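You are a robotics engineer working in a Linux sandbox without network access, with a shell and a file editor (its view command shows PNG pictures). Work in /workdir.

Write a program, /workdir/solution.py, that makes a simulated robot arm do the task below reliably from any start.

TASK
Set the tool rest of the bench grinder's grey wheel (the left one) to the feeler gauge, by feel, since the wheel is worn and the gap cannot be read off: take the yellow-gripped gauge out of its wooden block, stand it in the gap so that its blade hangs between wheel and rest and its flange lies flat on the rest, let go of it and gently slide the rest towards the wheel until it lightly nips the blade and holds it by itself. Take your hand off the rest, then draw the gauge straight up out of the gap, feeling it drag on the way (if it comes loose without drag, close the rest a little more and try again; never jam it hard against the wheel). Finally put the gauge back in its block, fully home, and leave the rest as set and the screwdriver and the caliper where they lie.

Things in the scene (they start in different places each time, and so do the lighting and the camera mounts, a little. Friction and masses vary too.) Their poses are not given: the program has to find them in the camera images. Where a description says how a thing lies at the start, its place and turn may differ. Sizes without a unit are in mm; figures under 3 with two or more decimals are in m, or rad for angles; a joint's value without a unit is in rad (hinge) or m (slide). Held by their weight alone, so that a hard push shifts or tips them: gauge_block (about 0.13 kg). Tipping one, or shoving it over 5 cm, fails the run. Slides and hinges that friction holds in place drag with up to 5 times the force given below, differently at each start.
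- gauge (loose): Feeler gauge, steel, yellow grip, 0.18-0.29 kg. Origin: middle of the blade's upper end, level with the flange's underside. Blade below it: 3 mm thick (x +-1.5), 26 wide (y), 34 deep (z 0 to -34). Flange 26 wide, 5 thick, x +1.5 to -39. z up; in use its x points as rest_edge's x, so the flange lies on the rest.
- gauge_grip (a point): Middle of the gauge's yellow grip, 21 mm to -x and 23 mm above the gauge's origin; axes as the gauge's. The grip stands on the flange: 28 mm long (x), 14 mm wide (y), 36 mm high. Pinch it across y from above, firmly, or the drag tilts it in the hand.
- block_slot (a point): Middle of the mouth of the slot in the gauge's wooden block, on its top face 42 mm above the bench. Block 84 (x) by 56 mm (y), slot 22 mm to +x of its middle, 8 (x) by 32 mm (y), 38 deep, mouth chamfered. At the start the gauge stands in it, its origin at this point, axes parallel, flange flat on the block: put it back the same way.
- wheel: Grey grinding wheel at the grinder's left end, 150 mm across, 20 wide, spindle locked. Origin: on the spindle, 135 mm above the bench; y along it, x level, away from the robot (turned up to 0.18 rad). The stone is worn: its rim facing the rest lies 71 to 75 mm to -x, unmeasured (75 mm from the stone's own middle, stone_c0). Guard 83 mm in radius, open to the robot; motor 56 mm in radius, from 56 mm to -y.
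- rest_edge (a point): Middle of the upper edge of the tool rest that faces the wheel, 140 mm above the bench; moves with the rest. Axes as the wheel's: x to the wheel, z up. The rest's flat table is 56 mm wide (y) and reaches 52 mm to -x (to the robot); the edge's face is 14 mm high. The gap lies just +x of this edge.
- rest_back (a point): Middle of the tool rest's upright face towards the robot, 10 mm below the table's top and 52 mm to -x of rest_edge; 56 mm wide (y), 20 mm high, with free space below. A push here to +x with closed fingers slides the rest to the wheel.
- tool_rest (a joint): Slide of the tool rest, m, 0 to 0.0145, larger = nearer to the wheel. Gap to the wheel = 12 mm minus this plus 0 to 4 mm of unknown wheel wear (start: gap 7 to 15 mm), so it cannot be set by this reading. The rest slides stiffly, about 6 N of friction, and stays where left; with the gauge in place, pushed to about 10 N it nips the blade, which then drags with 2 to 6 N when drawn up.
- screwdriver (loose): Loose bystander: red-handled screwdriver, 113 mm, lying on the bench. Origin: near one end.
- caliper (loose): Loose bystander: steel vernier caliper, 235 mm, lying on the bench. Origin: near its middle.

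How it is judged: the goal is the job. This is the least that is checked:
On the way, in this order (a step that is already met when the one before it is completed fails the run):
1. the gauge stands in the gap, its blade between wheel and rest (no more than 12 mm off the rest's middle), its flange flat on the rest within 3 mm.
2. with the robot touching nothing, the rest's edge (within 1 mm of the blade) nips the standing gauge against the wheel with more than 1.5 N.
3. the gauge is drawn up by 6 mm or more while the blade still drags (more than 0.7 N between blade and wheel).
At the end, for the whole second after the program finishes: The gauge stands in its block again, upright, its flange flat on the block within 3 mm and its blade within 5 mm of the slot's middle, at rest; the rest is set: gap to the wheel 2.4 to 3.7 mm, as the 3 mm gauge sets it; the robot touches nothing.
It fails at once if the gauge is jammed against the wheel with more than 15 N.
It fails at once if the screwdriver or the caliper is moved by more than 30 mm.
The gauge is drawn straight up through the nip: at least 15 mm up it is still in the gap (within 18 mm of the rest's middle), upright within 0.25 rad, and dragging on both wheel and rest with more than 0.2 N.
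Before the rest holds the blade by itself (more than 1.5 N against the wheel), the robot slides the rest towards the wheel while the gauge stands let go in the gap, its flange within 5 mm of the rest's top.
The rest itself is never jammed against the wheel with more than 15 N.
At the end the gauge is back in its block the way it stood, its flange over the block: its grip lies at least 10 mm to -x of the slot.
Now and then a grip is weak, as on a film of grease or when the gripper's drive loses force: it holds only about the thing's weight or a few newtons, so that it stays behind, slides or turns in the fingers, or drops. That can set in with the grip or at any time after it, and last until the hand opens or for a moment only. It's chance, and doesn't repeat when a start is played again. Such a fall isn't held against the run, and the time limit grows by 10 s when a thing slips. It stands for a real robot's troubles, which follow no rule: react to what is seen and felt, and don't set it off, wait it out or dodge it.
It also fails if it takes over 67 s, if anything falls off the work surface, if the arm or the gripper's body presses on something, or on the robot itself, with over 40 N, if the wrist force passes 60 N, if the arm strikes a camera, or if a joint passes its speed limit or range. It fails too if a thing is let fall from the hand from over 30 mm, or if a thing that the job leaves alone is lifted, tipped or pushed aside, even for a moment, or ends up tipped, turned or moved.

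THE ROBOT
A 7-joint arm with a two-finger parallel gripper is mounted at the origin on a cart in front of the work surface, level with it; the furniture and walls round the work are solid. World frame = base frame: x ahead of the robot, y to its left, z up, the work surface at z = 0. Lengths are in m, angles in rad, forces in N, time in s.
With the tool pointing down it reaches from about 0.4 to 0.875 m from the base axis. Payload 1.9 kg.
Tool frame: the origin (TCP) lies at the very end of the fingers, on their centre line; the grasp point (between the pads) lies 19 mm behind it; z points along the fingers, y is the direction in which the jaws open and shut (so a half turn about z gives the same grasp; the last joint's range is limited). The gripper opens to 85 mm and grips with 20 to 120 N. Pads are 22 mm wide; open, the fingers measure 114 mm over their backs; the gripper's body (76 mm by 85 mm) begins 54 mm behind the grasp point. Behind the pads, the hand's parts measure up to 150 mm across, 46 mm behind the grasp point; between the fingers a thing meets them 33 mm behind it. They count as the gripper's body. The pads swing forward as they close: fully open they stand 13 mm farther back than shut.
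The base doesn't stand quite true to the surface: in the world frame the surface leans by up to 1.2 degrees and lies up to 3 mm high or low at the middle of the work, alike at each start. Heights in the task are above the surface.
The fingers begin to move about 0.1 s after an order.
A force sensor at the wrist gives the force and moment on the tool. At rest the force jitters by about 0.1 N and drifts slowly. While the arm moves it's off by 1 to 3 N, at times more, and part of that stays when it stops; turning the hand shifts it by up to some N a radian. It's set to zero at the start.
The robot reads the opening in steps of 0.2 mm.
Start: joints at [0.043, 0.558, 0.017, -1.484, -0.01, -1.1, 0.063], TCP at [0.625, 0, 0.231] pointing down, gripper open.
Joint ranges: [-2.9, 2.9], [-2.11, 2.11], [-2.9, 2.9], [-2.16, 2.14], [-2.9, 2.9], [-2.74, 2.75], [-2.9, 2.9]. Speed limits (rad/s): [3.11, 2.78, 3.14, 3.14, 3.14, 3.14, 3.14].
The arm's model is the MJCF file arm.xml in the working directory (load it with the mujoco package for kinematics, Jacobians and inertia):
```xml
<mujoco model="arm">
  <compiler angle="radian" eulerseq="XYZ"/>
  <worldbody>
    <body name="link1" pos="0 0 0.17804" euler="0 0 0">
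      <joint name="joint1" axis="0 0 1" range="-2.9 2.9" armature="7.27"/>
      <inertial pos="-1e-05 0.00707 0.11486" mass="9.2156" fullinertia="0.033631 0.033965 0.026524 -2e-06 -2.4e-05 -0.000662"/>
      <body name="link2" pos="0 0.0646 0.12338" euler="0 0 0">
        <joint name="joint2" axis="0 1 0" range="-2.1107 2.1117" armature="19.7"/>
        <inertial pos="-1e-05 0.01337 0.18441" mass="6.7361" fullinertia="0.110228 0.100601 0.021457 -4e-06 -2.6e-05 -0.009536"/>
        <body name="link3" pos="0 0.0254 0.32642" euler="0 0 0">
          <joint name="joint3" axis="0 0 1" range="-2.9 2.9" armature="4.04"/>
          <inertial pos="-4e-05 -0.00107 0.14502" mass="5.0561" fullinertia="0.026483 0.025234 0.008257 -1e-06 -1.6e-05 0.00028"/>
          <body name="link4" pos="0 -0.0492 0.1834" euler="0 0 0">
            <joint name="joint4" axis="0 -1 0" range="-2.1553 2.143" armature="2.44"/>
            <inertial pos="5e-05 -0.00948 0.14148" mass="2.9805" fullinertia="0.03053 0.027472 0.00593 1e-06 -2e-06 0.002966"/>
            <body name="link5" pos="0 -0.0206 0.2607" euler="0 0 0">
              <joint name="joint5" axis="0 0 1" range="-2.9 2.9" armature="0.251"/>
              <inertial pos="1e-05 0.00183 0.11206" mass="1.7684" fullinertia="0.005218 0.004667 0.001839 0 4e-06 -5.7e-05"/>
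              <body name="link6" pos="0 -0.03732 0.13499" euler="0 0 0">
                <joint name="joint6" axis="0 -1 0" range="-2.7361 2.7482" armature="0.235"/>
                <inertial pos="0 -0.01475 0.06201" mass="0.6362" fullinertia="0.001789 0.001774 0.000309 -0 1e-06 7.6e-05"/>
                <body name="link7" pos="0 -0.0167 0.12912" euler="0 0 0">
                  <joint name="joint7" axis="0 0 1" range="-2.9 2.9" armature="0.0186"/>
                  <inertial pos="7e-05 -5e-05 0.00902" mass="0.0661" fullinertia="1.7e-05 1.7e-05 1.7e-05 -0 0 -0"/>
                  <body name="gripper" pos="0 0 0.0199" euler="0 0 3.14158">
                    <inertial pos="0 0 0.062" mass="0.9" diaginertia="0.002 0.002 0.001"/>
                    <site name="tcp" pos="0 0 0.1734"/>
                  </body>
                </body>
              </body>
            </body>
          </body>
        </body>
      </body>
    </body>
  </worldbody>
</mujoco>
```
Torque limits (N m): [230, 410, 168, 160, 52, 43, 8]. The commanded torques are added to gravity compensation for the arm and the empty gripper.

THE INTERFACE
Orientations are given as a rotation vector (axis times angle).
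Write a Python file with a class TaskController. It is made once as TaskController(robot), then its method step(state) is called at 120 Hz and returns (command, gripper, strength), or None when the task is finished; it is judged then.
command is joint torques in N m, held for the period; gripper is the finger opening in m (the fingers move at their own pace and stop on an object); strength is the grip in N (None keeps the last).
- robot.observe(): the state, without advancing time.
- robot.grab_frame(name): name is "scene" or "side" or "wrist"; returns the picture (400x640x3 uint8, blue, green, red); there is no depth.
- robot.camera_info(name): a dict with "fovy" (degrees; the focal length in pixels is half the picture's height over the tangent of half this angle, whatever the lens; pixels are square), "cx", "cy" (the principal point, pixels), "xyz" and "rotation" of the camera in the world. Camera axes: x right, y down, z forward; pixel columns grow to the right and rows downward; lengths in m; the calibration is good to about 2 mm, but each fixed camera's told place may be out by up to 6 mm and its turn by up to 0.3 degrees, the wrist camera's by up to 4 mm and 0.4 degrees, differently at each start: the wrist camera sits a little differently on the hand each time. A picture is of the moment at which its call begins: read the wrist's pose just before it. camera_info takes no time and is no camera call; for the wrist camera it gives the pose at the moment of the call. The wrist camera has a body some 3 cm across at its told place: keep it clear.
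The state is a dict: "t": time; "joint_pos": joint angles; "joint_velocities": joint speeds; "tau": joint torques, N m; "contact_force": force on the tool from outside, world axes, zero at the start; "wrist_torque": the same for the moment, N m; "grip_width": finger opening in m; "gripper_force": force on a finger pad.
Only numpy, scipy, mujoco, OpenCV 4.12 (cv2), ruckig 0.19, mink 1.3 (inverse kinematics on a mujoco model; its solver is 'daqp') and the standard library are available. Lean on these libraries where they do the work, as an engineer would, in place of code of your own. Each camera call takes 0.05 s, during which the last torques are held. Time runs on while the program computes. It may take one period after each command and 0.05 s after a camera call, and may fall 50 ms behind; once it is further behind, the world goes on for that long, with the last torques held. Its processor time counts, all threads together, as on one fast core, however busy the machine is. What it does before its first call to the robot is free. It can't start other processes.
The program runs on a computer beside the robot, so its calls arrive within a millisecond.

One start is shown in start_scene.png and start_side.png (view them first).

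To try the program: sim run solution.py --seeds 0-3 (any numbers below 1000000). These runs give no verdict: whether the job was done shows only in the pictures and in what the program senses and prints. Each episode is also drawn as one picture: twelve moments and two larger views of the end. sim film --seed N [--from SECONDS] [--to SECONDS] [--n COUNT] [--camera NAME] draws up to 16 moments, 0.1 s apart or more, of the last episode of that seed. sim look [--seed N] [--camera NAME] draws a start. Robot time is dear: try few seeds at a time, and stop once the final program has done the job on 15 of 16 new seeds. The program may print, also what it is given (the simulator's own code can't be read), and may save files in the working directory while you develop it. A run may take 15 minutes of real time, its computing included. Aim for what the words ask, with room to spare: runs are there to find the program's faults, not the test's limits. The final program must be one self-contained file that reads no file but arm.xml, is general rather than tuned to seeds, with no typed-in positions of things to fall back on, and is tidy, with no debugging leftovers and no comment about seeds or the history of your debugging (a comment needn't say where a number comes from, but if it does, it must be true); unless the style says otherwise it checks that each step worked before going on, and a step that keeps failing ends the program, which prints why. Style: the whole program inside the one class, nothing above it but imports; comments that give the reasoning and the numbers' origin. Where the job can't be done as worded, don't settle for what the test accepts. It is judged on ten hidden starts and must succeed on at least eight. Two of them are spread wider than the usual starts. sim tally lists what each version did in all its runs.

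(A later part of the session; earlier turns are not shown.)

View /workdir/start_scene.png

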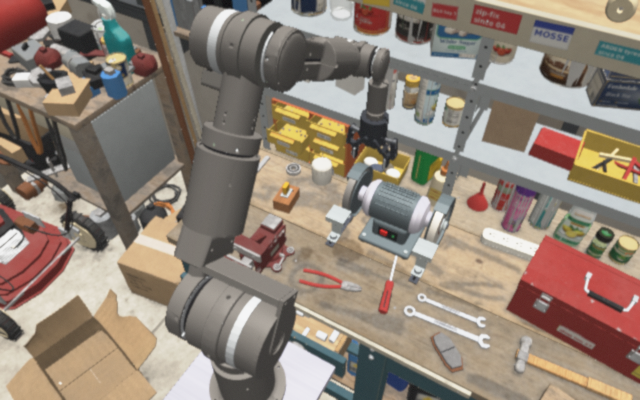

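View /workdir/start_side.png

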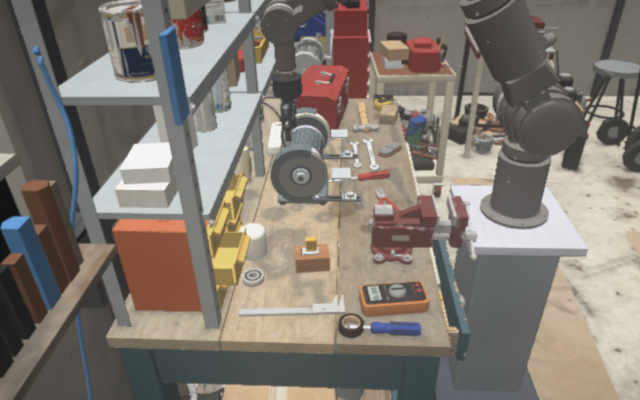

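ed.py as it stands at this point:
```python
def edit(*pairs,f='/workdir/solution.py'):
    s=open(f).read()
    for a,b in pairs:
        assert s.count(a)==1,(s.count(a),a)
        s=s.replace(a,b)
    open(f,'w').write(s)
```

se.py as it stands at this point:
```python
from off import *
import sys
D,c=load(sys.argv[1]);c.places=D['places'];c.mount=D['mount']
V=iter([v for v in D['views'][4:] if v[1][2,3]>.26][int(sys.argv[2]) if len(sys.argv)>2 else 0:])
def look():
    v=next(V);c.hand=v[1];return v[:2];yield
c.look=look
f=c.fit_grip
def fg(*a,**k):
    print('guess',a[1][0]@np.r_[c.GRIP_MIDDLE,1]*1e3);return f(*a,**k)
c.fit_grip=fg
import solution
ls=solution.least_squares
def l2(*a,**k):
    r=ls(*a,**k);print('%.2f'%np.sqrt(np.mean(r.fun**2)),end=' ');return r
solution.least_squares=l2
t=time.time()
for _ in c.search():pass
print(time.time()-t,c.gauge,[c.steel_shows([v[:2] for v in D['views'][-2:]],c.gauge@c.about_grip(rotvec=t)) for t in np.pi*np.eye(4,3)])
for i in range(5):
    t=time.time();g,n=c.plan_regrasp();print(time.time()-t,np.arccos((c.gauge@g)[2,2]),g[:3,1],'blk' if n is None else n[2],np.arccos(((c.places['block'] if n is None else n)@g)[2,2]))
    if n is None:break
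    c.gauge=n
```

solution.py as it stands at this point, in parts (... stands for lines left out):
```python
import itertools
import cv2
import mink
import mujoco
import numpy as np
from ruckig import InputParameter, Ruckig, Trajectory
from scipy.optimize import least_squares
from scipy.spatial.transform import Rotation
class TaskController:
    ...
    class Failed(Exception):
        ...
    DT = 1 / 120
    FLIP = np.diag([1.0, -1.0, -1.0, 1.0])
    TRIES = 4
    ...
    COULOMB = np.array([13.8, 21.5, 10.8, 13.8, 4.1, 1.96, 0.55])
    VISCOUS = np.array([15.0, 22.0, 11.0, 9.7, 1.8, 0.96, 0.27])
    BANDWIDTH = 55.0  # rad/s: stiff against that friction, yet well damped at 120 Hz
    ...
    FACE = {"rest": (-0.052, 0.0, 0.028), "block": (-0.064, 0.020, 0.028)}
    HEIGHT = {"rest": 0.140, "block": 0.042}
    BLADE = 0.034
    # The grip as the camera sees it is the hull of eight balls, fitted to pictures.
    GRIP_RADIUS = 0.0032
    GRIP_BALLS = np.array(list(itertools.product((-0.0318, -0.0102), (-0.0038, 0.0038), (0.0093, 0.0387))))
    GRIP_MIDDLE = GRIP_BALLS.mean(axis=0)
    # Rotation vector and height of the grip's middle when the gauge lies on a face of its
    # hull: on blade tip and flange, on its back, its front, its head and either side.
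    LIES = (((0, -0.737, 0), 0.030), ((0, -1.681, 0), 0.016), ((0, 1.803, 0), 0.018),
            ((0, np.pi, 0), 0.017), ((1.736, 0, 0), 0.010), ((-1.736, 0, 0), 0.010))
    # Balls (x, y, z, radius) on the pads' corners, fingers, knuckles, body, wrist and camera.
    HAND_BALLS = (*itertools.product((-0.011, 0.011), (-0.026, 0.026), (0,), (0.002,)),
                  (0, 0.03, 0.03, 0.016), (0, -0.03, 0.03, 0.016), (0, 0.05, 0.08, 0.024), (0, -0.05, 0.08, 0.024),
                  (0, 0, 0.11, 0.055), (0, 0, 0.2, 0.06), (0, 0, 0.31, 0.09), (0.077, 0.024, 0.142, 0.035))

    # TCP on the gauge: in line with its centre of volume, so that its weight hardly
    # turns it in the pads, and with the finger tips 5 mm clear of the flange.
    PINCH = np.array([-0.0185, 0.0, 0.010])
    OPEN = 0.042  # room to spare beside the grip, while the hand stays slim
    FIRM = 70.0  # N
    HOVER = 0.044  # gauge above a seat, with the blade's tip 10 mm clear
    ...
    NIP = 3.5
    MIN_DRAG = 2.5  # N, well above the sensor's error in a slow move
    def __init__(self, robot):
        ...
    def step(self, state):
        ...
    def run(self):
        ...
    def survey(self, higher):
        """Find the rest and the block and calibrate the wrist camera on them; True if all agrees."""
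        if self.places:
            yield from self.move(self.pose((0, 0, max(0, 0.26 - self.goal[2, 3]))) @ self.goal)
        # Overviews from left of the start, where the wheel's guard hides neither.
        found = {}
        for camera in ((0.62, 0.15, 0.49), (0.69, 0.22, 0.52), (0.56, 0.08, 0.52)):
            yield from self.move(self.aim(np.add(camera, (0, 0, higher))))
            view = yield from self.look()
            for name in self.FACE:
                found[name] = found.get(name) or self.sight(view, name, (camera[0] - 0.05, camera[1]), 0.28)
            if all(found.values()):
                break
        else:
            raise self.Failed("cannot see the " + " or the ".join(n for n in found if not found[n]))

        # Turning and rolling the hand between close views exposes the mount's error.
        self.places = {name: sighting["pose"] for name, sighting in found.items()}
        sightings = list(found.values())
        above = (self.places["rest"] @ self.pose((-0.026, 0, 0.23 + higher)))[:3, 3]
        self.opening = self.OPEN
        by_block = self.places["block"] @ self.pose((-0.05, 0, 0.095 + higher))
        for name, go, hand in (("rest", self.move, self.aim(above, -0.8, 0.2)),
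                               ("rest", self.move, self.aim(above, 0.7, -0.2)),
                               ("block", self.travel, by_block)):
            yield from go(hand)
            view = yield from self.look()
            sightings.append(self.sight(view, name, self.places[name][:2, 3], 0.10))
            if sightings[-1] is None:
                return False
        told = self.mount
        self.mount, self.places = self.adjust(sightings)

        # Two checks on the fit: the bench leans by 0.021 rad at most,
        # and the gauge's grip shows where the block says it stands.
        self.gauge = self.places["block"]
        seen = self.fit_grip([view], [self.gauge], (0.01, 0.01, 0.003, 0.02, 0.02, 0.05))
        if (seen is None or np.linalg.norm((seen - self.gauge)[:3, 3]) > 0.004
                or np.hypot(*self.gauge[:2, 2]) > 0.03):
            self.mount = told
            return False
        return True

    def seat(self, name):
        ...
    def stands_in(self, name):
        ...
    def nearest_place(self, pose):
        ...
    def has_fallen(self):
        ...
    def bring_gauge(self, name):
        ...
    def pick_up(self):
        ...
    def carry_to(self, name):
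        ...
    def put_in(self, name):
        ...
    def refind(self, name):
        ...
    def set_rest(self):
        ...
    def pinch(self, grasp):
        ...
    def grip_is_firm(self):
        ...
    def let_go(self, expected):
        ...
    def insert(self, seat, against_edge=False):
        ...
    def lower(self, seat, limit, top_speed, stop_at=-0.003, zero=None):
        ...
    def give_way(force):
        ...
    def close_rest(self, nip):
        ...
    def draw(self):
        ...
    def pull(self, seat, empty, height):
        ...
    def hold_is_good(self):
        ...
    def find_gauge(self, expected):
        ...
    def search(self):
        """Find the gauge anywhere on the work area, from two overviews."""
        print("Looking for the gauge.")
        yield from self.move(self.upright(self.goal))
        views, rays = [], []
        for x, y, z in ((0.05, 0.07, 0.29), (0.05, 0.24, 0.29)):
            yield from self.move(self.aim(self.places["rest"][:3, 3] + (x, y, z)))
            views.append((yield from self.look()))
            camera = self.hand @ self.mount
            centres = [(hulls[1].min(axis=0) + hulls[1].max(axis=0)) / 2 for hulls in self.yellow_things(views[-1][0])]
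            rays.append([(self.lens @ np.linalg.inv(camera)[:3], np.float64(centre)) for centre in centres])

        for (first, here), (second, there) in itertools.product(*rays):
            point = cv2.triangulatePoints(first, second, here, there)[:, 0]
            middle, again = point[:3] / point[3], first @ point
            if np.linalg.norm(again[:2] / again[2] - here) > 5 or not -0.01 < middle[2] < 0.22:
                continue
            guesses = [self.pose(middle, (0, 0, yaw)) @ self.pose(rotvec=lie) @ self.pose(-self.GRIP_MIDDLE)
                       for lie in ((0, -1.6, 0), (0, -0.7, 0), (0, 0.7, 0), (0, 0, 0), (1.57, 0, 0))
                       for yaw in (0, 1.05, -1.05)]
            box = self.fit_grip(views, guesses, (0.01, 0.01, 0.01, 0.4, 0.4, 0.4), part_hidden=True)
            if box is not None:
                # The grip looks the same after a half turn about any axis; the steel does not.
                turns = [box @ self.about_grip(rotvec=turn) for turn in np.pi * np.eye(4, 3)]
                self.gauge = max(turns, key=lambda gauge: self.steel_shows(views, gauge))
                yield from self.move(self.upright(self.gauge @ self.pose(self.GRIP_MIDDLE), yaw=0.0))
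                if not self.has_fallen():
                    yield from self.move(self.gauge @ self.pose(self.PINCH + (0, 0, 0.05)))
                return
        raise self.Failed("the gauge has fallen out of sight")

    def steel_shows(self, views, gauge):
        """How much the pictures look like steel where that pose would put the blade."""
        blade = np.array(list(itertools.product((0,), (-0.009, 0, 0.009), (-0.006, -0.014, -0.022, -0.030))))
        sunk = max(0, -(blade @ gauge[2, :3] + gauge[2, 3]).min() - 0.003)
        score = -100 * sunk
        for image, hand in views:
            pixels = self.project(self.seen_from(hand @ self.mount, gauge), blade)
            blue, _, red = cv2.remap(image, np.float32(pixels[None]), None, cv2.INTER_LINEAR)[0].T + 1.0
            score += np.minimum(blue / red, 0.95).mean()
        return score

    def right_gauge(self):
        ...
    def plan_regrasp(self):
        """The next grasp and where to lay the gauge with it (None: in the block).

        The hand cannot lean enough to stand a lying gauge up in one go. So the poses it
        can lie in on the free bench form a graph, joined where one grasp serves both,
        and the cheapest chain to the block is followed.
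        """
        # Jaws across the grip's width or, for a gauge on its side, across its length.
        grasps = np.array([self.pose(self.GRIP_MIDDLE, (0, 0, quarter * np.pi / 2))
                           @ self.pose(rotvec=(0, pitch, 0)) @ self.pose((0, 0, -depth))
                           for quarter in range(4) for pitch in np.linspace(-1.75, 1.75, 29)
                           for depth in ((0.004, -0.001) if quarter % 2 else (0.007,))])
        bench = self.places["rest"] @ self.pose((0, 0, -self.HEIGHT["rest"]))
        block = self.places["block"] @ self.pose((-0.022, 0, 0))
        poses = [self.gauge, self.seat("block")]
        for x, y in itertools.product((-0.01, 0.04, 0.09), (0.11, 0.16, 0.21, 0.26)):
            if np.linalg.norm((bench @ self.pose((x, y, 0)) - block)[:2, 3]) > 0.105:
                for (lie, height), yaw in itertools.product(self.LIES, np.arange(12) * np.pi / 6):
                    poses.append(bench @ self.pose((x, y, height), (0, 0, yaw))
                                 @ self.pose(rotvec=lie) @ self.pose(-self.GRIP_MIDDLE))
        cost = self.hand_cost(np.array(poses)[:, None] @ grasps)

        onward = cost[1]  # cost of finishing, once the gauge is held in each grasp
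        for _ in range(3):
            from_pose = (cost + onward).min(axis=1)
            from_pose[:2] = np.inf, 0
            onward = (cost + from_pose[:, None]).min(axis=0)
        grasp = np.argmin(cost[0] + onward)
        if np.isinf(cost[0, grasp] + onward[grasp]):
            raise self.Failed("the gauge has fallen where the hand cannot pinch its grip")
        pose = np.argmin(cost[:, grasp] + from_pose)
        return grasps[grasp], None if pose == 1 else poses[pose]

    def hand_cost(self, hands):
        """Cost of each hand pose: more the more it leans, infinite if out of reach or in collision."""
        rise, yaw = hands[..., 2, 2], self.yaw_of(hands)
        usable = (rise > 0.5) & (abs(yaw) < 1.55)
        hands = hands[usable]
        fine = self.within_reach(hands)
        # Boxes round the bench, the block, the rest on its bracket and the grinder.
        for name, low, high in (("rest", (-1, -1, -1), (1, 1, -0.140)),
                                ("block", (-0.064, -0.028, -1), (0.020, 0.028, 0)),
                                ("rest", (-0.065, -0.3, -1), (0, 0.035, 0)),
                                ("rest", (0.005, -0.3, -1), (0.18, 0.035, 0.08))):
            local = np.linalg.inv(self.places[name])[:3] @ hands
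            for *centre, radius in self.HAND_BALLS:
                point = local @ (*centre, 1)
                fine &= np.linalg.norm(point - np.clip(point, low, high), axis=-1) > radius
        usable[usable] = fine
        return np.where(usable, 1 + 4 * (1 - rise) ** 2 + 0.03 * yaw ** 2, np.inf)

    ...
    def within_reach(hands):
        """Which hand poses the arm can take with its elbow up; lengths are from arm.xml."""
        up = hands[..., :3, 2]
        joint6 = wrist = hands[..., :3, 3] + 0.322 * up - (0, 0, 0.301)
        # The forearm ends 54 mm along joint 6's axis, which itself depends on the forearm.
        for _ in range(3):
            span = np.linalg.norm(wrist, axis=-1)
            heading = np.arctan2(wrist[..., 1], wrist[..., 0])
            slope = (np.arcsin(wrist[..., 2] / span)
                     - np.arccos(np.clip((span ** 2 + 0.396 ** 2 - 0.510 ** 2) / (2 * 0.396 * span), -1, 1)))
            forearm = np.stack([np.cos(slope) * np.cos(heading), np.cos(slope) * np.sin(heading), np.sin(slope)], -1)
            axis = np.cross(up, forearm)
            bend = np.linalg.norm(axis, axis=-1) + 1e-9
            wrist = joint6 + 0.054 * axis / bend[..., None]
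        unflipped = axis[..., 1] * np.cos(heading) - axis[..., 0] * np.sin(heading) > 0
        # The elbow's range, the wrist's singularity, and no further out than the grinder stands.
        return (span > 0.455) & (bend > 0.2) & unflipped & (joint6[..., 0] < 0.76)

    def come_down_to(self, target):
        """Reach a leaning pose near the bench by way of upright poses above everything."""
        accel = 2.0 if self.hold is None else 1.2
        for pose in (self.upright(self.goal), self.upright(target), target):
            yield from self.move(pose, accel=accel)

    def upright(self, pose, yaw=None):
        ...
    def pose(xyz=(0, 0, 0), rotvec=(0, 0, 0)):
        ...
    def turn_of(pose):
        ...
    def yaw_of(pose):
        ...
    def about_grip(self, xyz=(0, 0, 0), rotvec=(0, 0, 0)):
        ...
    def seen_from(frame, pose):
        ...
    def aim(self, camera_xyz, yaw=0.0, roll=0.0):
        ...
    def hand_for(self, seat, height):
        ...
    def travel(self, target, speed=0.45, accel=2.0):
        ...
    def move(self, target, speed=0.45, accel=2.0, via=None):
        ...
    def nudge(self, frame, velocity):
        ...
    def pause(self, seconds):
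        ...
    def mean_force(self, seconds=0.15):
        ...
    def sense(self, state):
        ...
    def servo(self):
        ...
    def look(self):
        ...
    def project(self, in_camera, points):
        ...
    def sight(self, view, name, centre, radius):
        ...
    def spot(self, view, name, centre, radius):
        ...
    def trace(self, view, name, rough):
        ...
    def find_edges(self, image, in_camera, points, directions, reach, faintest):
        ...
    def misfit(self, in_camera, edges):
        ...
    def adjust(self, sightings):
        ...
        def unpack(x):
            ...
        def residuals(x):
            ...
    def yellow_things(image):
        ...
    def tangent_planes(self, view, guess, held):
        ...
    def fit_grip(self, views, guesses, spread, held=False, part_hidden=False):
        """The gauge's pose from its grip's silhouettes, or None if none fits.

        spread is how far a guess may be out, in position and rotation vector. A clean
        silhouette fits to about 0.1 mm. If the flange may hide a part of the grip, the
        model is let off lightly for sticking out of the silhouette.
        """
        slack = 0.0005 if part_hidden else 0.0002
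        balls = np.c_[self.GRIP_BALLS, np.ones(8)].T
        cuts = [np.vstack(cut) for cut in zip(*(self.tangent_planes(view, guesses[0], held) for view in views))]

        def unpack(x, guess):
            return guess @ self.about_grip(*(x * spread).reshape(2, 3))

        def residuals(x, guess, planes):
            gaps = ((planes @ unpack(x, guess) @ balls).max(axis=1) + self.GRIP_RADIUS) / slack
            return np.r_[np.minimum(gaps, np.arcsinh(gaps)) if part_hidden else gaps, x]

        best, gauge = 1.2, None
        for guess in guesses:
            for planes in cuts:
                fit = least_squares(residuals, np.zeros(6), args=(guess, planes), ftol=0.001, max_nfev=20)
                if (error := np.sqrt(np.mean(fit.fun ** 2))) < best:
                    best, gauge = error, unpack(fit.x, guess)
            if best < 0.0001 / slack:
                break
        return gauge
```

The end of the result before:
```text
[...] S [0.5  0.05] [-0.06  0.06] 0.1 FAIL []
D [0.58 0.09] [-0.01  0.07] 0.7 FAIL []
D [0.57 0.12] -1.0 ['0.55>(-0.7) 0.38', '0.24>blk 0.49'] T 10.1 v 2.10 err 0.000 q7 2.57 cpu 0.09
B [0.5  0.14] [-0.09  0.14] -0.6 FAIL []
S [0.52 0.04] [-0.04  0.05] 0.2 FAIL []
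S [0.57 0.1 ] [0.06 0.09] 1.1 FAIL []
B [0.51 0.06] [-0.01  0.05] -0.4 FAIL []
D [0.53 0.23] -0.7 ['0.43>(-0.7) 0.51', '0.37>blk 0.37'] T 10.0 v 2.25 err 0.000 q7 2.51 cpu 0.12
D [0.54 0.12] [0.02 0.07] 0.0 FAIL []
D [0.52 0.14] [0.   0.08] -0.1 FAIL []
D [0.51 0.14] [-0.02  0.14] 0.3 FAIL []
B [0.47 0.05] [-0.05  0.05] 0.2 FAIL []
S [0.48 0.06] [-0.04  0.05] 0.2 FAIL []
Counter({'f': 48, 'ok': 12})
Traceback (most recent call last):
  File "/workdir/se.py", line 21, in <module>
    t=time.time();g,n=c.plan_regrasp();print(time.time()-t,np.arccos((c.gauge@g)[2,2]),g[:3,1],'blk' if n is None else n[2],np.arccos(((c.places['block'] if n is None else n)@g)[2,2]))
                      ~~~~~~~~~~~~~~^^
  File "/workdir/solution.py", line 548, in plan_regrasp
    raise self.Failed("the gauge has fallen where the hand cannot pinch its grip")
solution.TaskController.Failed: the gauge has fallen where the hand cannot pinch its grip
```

```bash
cd /workdir; python - <<'E'
from ed import edit
edit(('slack = 0.0005','slack = 0.0007'),('(rise > 0.5)','(rise > 0.4)'),('((0, np.pi, 0), 0.017), ',''),('its front, its head and either','its front and either'))
E
python se.py 45154 | tail -8; python pl.py | awk '!/FAIL/'
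```

```text
guess [ 554.15  181.55   15.92 1000.  ]
0.99 0.95 0.97 1.07 1.04 0.96 0.95 0.99 2.70 2.77 2.83 2.97 2.89 2.93 2.22 2.08 1.06 0.98 0.97 1.01 1.88 1.93 1.98 2.06 1.07 0.98 0.97 1.00 1.07 0.99 0.98 1.02 2.29 2.96 2.84 2.98 2.02 1.95 2.00 2.06 2.01 1.93 1.98 2.07 2.89 2.93 2.98 2.08 2.82 2.93 2.99 3.14 1.85 1.89 1.94 2.03 0.93 0.87 0.92 0.97 0.7971267700195312 [[ 0.68 -0.27 -0.68  0.58]
 [-0.72 -0.38 -0.58  0.18]
 [-0.1   0.88 -0.46  0.02]
 [ 0.    0.    0.    1.  ]] [np.float64(-0.38194267742309085), np.float64(0.03337093692056481), np.float64(1.4343148760217046), np.float64(1.789715503569472)]
0.14156222343444824 0.3138309319960835 [-1.  0.  0.] [-0.01  0.99 -0.15  0.01] 0.02538043999142332
0.1364576816558838 0.8513867828823828 [-1.  0.  0.] [0.66 0.01 0.75 0.03] 1.063477953123182
0.13979053497314453 0.3524649708375241 [0. 1. 0.] blk 0.37210740801710984
Traceback (most recent call last):
  File "/workdir/pl.py", line 6, in <module>
    lie=r.choice([1,1,2,4,5]);rv,h=c.LIES[lie];u=r.uniform(.25,.75)
                                   ~~~~~~^^^^^
IndexError: tuple index out of range
```

```bash
cd /workdir; python - <<'E'
from ed import edit
edit(('slack = 0.0007','slack = 0.0005'),('np.minimum(gaps, np.arcsinh(gaps))','np.minimum(gaps, 0.4 * np.arcsinh(gaps / 0.4))'),
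('''                self.gauge = max(turns, key=lambda gauge: self.steel_shows(views, gauge))
''','''                self.gauge = self.settle(views, max(turns, key=lambda gauge: self.steel_shows(views, gauge)))
'''),
('''    def steel_shows(''','''    def lying(self, x, y, yaw, lie):
        """The gauge lying on the bench in one of the LIES, its grip at x, y from the rest's edge."""
        turn, height = lie
        middle = self.places["rest"] @ self.pose((x, y, height - self.HEIGHT["rest"]), (0, 0, yaw))
        return middle @ self.pose(rotvec=turn) @ self.pose(-self.GRIP_MIDDLE)

    def settle(self, views, gauge):
        """Sharpen a pose that is close to lying flat, since the bench then fixes height and lean."""
        local = self.seen_from(self.places["rest"], gauge) @ self.pose(self.GRIP_MIDDLE)
        for lie in self.LIES:
            flat = self.lying(*local[:2, 3], self.yaw_of(local @ self.pose(rotvec=lie[0]).T), lie)
            off = self.seen_from(flat, gauge)
            if np.linalg.norm(self.turn_of(off)) < 0.35 and np.linalg.norm(off[:3, 3]) < 0.012:
                fit = self.fit_grip(views, [flat], (0.002, 0.002, 0.002, 0.01, 0.01, 0.01), part_hidden=True)
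                return gauge if fit is None else fit
        return gauge

    def steel_shows('''),
('''        bench = self.places["rest"] @ self.pose((0, 0, -self.HEIGHT["rest"]))
        block = self.places["block"] @ self.pose((-0.022, 0, 0))
''','''        block = self.seen_from(self.places["rest"], self.places["block"] @ self.pose((-0.022, 0, 0)))
'''),
('''            if np.linalg.norm((bench @ self.pose((x, y, 0)) - block)[:2, 3]) > 0.105:
                for (lie, height), yaw in itertools.product(self.LIES, np.arange(12) * np.pi / 6):
                    poses.append(bench @ self.pose((x, y, height), (0, 0, yaw))
                                 @ self.pose(rotvec=lie) @ self.pose(-self.GRIP_MIDDLE))
''','''            if np.linalg.norm(block[:2, 3] - (x, y)) > 0.105:
                poses += [self.lying(x, y, yaw, lie) for lie in self.LIES for yaw in np.arange(12) * np.pi / 6]
'''))
E
sed -i 's/\[1,1,2,4,5\]/[1,1,2,3,4]/; s/CDBESS/CDBSS/g' pl.py; python se.py 45154 | tail -7|cut -c1-900; python pl.py | awk '!/FAIL/';  cat solution.py logger.py inject.py > dev.py; sim run dev.py --seeds 0 | tail -50
```

```text
0.72 0.63 0.71 0.92 0.893134593963623 [[ 0.68 -0.12 -0.72  0.59]
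 [-0.73 -0.13 -0.67  0.18]
 [-0.01  0.98 -0.17  0.02]
 [ 0.    0.    0.    1.  ]] [np.float64(0.9822038416292846), np.float64(1.0259611952007257), np.float64(1.5154649486927734), np.float64(1.8999999999999995)]
0.13933229446411133 0.011301686605358527 [-1.  0.  0.] [-0.01  0.99 -0.15  0.01] 0.02538043999142332
0.1358165740966797 0.8513867828823828 [-1.  0.  0.] [0.66 0.01 0.75 0.03] 1.063477953123182
0.1350266933441162 0.3524649708375241 [0. 1. 0.] blk 0.37210740801710984
S [0.49 0.13] 0.6 ['0.02>(-3.1) 0.03', '0.85>blk 0.86'] T 12.1 v 1.98 err 0.000 q7 2.74 cpu 0.07
S [0.48 0.13] -0.7 ['0.85>(-0.7) 1.07', '0.72>blk 0.02'] T 11.5 v 1.96 err 0.000 q7 1.74 cpu 0.14
D [0.54 0.19] -0.6 ['0.31>(-0.8) 0.62', '0.38>blk 0.37'] T 10.2 v 2.24 err 0.000 q7 2.04 cpu 0.10
S [0.47 0.13] -1.0 ['0.01>(3.1) 0.03', '0.85>(-0.7) 1.06', '0.35>blk 0.36'] T 17.3 v 2.08 err 0.000 q7 2.66 cpu 0.07
S [0.48 0.23] -0.4 ['0.03>(3.1) 0.03', '0.85>(-0.7) 1.07', '0.72>blk 0.01'] T 17.0 v 2.52 err 0.021 q7 2.26 cpu 0.08
D [0.51 0.15] 0.5 ['0.18>(-0.7) 0.75', '0.37>blk 0.37'] T 9.4 v 2.07 err 0.000 q7 1.39 cpu 0.13
D [0.57 0.25] 0.6 ['0.45>(-0.7) 0.51', '0.37>blk 0.37'] T 10.5 v 2.32 err 0.000 q7 1.92 cpu 0.12
D [0.53 0.17] -0.9 ['0.31>(-0.8) 0.62', '0.38>blk 0.37'] T 10.4 v 2.15 err 0.000 q7 2.15 cpu 0.11
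S [0.48 0.11] -0.1 ['0.00>(3.1) 0.02', '0.86>(-0.7) 1.07', '0.36>blk 0.37'] T 18.5 v 2.27 err 0.000 q7 2.76 cpu 0.14
S [0.52 0.15] -0.5 ['0.03>(3.1) 0.03', '0.85>(-0.7) 1.07', '0.72>(-0.7) 0.73', '0.35>blk 0.37'] T 22.6 v 2.22 err 0.000 q7 1.90 cpu 0.14
D [0.51 0.14] -0.6 ['0.17>(-0.7) 0.75', '0.37>blk 0.37'] T 10.2 v 2.07 err 0.000 q7 1.68 cpu 0.14
D [0.56 0.13] -0.2 ['0.19>(-0.7) 0.75', '0.37>blk 0.37'] T 10.5 v 1.75 err 0.000 q7 1.54 cpu 0.08
S [0.5  0.09] -0.1 ['0.10>(3.1) 0.10', '0.85>(-0.7) 1.07', '0.72>(-0.7) 0.73', '0.35>blk 0.37'] T 22.9 v 2.22 err 0.000 q7 1.90 cpu 0.13
D [0.55 0.19] -0.0 ['0.19>(-0.8) 0.75', '0.38>blk 0.37'] T 9.7 v 2.04 err 0.000 q7 0.95 cpu 0.11
D [0.54 0.17] -0.7 ['0.31>(-0.7) 0.63', '0.12>blk 0.62'] T 9.6 v 2.17 err 0.000 q7 2.12 cpu 0.02
D [0.46 0.11] -0.3 ['0.07>(-1.7) 0.08', '0.80>blk 0.86'] T 10.8 v 2.13 err 0.000 q7 2.68 cpu 0.08
D [0.57 0.12] -1.0 ['0.55>(-0.7) 0.38', '0.24>blk 0.49'] T 10.1 v 2.10 err 0.000 q7 2.57 cpu 0.09
D [0.53 0.23] -0.7 ['0.43>(-0.7) 0.51', '0.37>blk 0.37'] T 10.0 v 2.25 err 0.000 q7 2.51 cpu 0.11
Counter({'f': 42, 'ok': 18})
seed 0: stopped at 19.44 s: the arm or the gripper's body pressed on something with over 40 N (gripper body on hutch_c9) (19.44 s, 0.58 s of it while the program computed)
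  peaks (forces smoothed over 0.04 s; joint_speed as a share of its limit): {'wrist_N': 40.93, 'joint_speed': 0.52}
  printed:
    MODE drop1
    mount [-1.89 -2.53  1.18] [2.33 4.37 2.8 ] up [  1.41 -13.18] inl [80, 80, 76, 71, 79]
    rest [568.93 -13.69 138.18] -0.17  block [565.31 265.64  43.86] 0.35
       fit 5.0 free [-0.26 -0.05  0.21] [-10.   1.   0.]
       fit 8.3 held [-0.4  -0.08 -0.83] [-1.  9. -2.]
    The gauge has slipped out of the fingers.
       fit none
    Looking for the gauge.
seed 0 drawn, picture: /workdir/pics/film_28_0.png
1 run
```

View /workdir/pics/film_28_0.png

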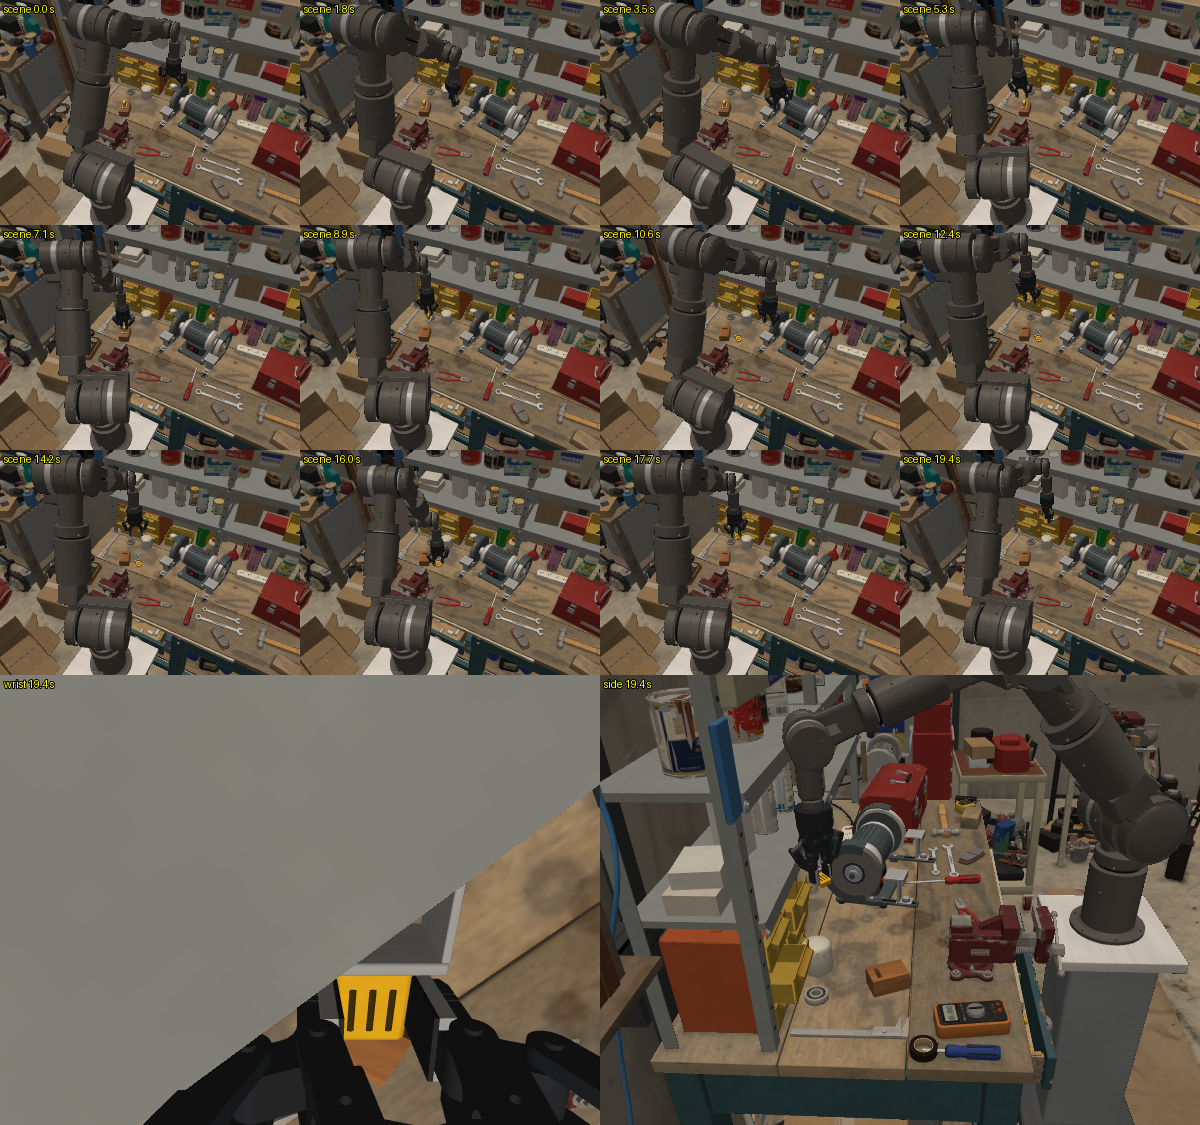

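```bash
cd /workdir; python -c "
import cv2,numpy as np
im=cv2.resize(cv2.imread('pics/look_2.png'),None,fx=2.5,fy=2.5,interpolation=2)
R=cv2.Rodrigues(np.array([-0.0593,2.6984,-1.5204]))[0];p=np.array([0.4515,1.2151,0.7962]);f=200/np.tan(np.radians(44.138)/2)
def pr(X):
    v=R.T@(np.array(X)-p);return tuple((2.5*(f*v[:2]/v[2]+(317.4,199.7))).astype(int))
d=R@np.array([(199-316.9)/f,(335-199.2)/f,1]);b=p-d*p[2]/d[2];print(b)
for x in np.arange(.70,.87,.04): cv2.line(im,pr((x,b[1],0)),pr((x,b[1],.6)),(0,0,255),1);cv2.putText(im,'%d'%round(x*100),pr((x,b[1],-.02)),0,.45,(0,0,255))
for z in np.arange(0,.61,.05): cv2.line(im,pr((.7,b[1],z)),pr((.86,b[1],z)),(255,0,0),1);cv2.putText(im,'%.2f'%z,pr((.7,b[1],z)),0,.45,(255,0,0))
cv2.imwrite('n.png',im[:,:1000])"
```

View /workdir/n.png

```text
[0.76239946 0.47233477 0.        ]
```

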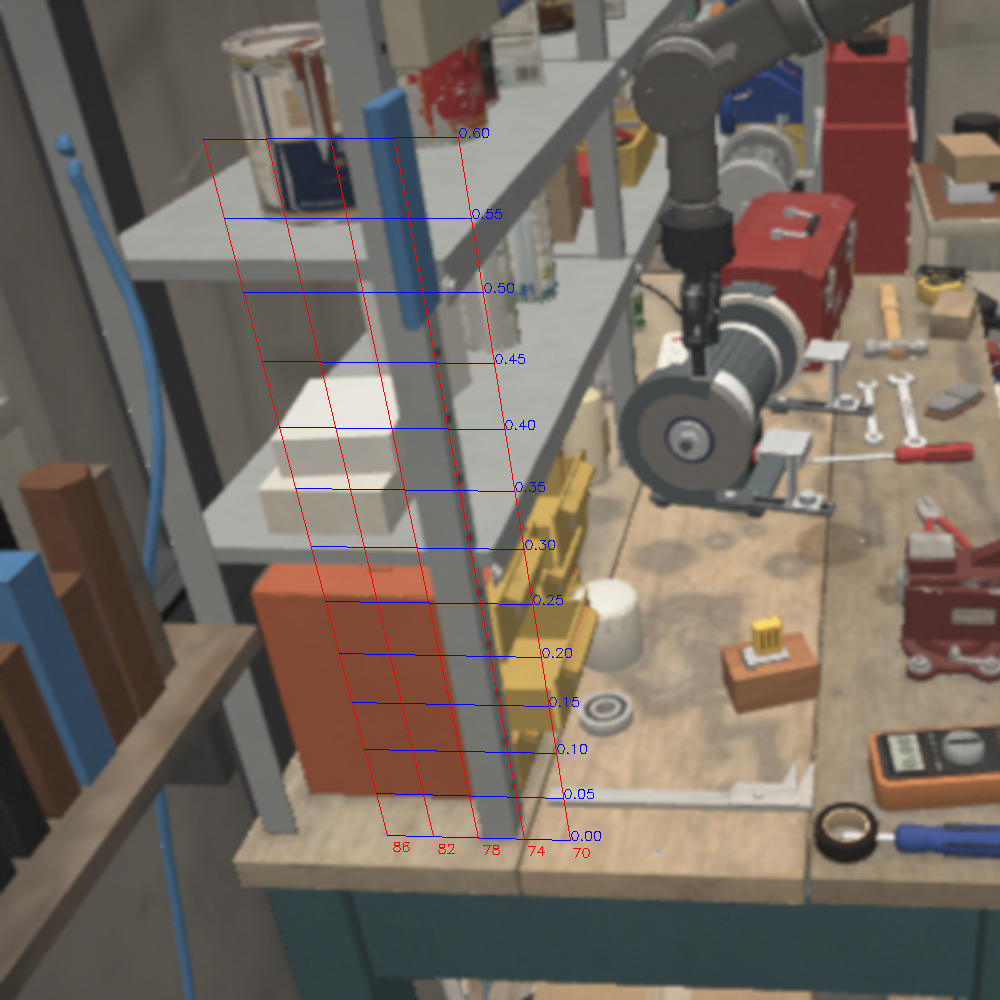

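```bash
cd /workdir; python - <<'E'
from ed import edit
s=open('solution.py').read()
def between(a,b): i=s.index(a);return s[i:s.index(b,i)]
edit((between("        # The elbow's range, the wrist's","    def come_down_to"),'''        # Keep inside the elbow's range and away from the straight wrist's singularity.
        return (span > 0.455) & (bend > 0.2) & unflipped

'''),
(between('        # Boxes round the bench','            for *centre'),'''        # Boxes round the bench, the block, the rest on its bracket, the grinder and the shelves.
        rest = self.places["rest"]
        for frame, low, high in ((rest, (-1, -1, -1), (1, 1, -0.140)),
                                 (self.places["block"], (-0.064, -0.028, -1), (0.020, 0.028, 0)),
                                 (rest, (-0.065, -0.3, -1), (0, 0.030, 0)),
                                 (rest, (0.005, -0.3, -1), (0.18, 0.035, 0.08)),
                                 (np.eye(4), (self.X_LIMIT, -1, -1), (2, 1, 1))):
            local = np.linalg.inv(frame)[:3] @ hands
'''),
('(0, 0, 0.31, 0.09)','(0, 0, 0.32, 0.075)'),
('''    TRIES = 4
''','''    TRIES = 4
    X_LIMIT = 0.73  # m: the workspace ends here, where the side camera shows the shelves to begin
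'''),
('(-0.01, 0.04, 0.09), (0.11, 0.16, 0.21, 0.26)','(-0.04, 0.01, 0.06), (0.11, 0.16, 0.21, 0.26)'),
('''            if np.linalg.norm(block[:2, 3] - (x, y)) > 0.105:''','''            # The clear bench is the strip left of the grinder that the block itself stands in.
            if np.linalg.norm(block[:2, 3] - (x, y)) > 0.105 and x > min(0, block[0, 3]):'''),
('(0.69, 0.22, 0.52)','(0.67, 0.22, 0.52)'))
E
python se.py 45154 | tail -3;cat solution.py logger.py inject.py > dev.py; sim run dev.py --seeds 0,9,15,4
```

```text
0.12551641464233398 0.24568881632114978 [-1.  0.  0.] [-0.    0.99 -0.15  0.01] 0.2230590596175349
0.1266956329345703 0.8480415410119493 [-1.  0.  0.] [0.66 0.01 0.75 0.03] 1.063477953123182
0.12278962135314941 0.3524649708375241 [0. 1. 0.] blk 0.37210740801710984
seed 0: stopped at 67.00 s: out of time (67.0 s, 1.32 s of it while the program computed)
  peaks (forces smoothed over 0.04 s; joint_speed as a share of its limit): {'wrist_N': 19.31, 'joint_speed': 0.7}
  printed:
    MODE drop1
    mount [-1.89 -2.51  1.16] [2.36 4.38 2.78] up [  1.24 -13.16] inl [80, 80, 76, 72, 79]
    rest [568.93 -13.69 138.22] -0.17  block [565.31 265.63  43.89] 0.35
       fit 5.0 free [-0.28 -0.07 -0.03] [-9. -0. -0.]
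       fit 8.2 held [-0.18 -0.01 -0.43] [-1.  6. -0.]
    The gauge has slipped out of the fingers.
       fit none
    Looking for the gauge.
       fit none
    Looking for the gauge.
       fit 35.8 free [0.93 0.15 0.75] [ -1.  -3. -30.]
       fit 43.4 held [-0.55 -0.08 -1.89] [-0. 37.  3.]
       fit 44.8 held [0.53 0.1  0.93] [ 1. 18.  2.]
    The blade caught on the block.
       fit 47.7 held [-0.52 -0.07 -0.86] [ 1. 23.  2.]
       fit 50.9 free [ 0.77 -0.17 -0.39] [-10.  13.  -8.]
       fit 54.0 held [-0.31 -0.01 -0.57] [-0.  8.  1.]
       fit 55.9 held [-0.2   0.    0.29] [-1.  8. -0.]
       fit 59.3 free [-1.77 -0.12  1.06] [-10.   5.   1.]
    Rest pushed 8.6 mm: friction 12.1 N, nip 3.7 N.
       fit 64.5 free [-1.94 -0.56 -0.81] [-9. -5.  3.]
    KEY 45154 w 2.736292349399154 travel 3.4, pinch 5.0, travel 8.2, let_go 10.2, search 10.7, right_gauge 13.6, pinch 15.3, search 22.4, right_gauge 26.4, pinch 28.5, right_gauge 35.8, pinch 38.8, travel 43.3, insert 43.4, insert 47.7, let_go 50.4, pinch 50.9, travel 54.0, insert 55.9, let_go 58.8, close_rest 59.3, pinch 64.5
seed 9: ran (30.37 s, 0.17 s of it while the program computed)
  peaks (forces smoothed over 0.04 s; joint_speed as a share of its limit): {'wrist_N': 10.64, 'joint_speed': 0.56}
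  printed:
    MODE drop2
    mount [-1.62 -1.14  1.39] [-3.9  -1.16 -0.12] up [ -9.12 -12.32] inl [78, 80, 75, 75, 80]
    rest [542.67 -32.84 138.96] 0.10  block [614.6  266.64  45.29] -0.05
       fit 5.0 free [ 0.16 -0.05 -0.13] [-11.   3.   8.]
       fit 8.3 held [ 0.27  0.11 -0.7 ] [ 0. 11.  0.]
       fit 10.3 held [ 0.25  0.13 -0.06] [ 1. 10.  1.]
       fit 13.9 free [-1.98 -0.06  0.2 ] [-20.  14.  15.]
    Rest pushed 8.9 mm: friction 7.3 N, nip 3.5 N.
       fit 19.2 free [-1.57 -0.33 -0.8 ] [-12.   1.   4.]
       fit 22.1 held [0.1  0.06 0.85] [-0. 17.  1.]
    Drag 6.5 N.
       fit 22.7 held [-0.07  0.1  -0.2 ] [ 0. 22.  0.]
       fit 23.8 held [ 0.02  0.   -0.01] [ 0. 15. -1.]
    The gauge has slipped out of the fingers.
       fit none
    Looking for the gauge.
    Stopped: the gauge has fallen out of sight
    KEY 46921 w 3.020602931535225 travel 3.4, pinch 5.0, travel 8.3, insert 10.3, let_go 13.4, close_rest 13.9, pinch 19.2, pull 21.0, pull 22.1, pull 22.7, travel 23.8, let_go 25.8, search 26.3
seed 15: ran (37.55 s, 0.21 s of it while the program computed)
  peaks (forces smoothed over 0.04 s; joint_speed as a share of its limit): {'wrist_N': 19.29, 'joint_speed': 0.48}
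  printed:
    MODE loose
    mount [2.64 0.54 2.27] [5.93 3.98 0.6 ] up [ -7.72 -10.04] inl [80, 77, 72, 73, 78]
    rest [517.84  53.43 140.13] 0.13  block [565.39 182.42  43.78] 0.33
       fit 4.6 free [ 0.26 -0.06  0.59] [-10.   2.   4.]
       fit 7.8 held [-0.17  0.04 -0.84] [-0.  1.  0.]
       fit 9.3 held [-0.1   0.07  0.17] [0. 4. 0.]
       fit 13.1 free [-1.7   0.27  0.41] [-13.  13.  11.]
    Rest pushed 2.7 mm: friction 11.9 N, nip 0.3 N.
       fit 16.8 free [-1.53 -0.1  -0.98] [-12.   4.   7.]
       fit 19.7 held [-0.03 -0.02 -0.05] [-1. -5. -0.]
    Drag 0.1 N.
    The draw ended with the gauge loose.
       fit 22.0 free [-1.18  0.32  0.44] [-16.  17.  14.]
    Rest pushed 4.7 mm: friction 12.0 N, nip 5.4 N.
       fit 26.5 free [-1.15  0.17 -0.53] [-6.  4.  3.]
       fit 29.4 held [-0.44 -0.   -0.27] [-0. 10. -0.]
    Drag 10.4 N.
       fit 30.1 held [-0.24 -0.03  0.12] [-1.  2. -1.]
       fit 31.1 held [-0.14  0.01  0.35] [-1.  5.  1.]
       fit 32.5 held [-0.15  0.01 -0.02] [-1.  3.  1.]
       fit 35.5 free [ 0.15  0.   -0.02] [-7.  3.  4.]
    Done: the rest is set and the gauge is home.
    KEY 48591 w 2.7969394321148595 travel 3.4, pinch 4.6, travel 7.8, insert 9.3, let_go 12.6, close_rest 13.1, pinch 16.8, pull 18.6, let_go 21.5, close_rest 22.0, pinch 26.5, pull 28.2, pull 29.4, pull 30.1, travel 31.1, insert 32.5, let_go 35.0
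seed 4: ran (37.27 s, 0.17 s of it while the program computed)
  peaks (forces smoothed over 0.04 s; joint_speed as a share of its limit): {'wrist_N': 32.33, 'joint_speed': 0.46}
  printed:
    MODE slide
    mount [-0.21  0.33 -0.09] [2.92 1.54 2.52] up [ -9.49 -11.51] inl [80, 80, 79, 74, 80]
    rest [579.3   16.17 136.93] -0.15  block [583.01 214.2   41.23] 0.04
       fit 4.8 free [0.05 0.03 0.26] [-7.  3.  3.]
       fit 8.0 held [ 0.11 -0.1  -0.14] [-1. 13.  0.]
       fit 9.7 held [ 0.09 -0.11 -0.08] [-1. 12. -0.]
       fit 13.4 free [-2.04 -0.09  0.43] [-12.  10.  10.]
    Rest pushed 7.2 mm: friction 12.3 N, nip 3.6 N.
       fit 18.1 free [-1.8  -0.26 -0.57] [-8.  2.  3.]
       fit 20.5 held [-0.34 -0.04  1.09] [0. 0. 0.]
    The draw ended with the gauge slipping.
       fit 21.2 free [-2.17 -0.55 10.49] [ -6. -32.   8.]
    Poor grip: 35 N on the pads.
    The draw ended with the gauge slipping.
       fit 23.1 free [-2.13 -0.71 10.56] [ -8. -30.   6.]
       fit 24.8 held [-0.16 -0.11 -0.36] [-1. 14. -0.]
    Drag 6.4 N.
       fit 25.5 held [-0.3  -0.18 -0.27] [-1. 12. -2.]
       fit 26.5 held [-0.72 -0.15 -0.46] [-1. 23. -1.]
       fit 28.2 held [-0.32 -0.22  0.43] [-1. 13. -1.]
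       fit 29.5 held [-0.18 -0.17  0.26] [-1. 13. -0.]
    The blade caught on the block.
       fit 32.3 held [-0.27 -0.22 -0.2 ] [-1. 13. -1.]
       fit 35.3 free [-0.47 -0.36 -0.77] [-5.  9.  2.]
    Done: the rest is set and the gauge is home.
    KEY 45891 w 2.717416530394415 travel 3.4, pinch 4.8, travel 8.0, insert 9.7, let_go 12.9, close_rest 13.4, pinch 18.1, pull 19.8, let_go 20.7, pinch 21.2, let_go 22.6, pinch 23.1, pull 24.2, pull 24.8, pull 25.5, travel 26.5, insert 28.2, insert 32.3, let_go 34.8
seed 0 drawn, picture: /workdir/pics/film_32_0.png
seed 4 drawn, picture: /workdir/pics/film_32_4.png
seed 9 drawn, picture: /workdir/pics/film_32_9.png
seed 15 drawn, picture: /workdir/pics/film_32_15.png
4 run
```

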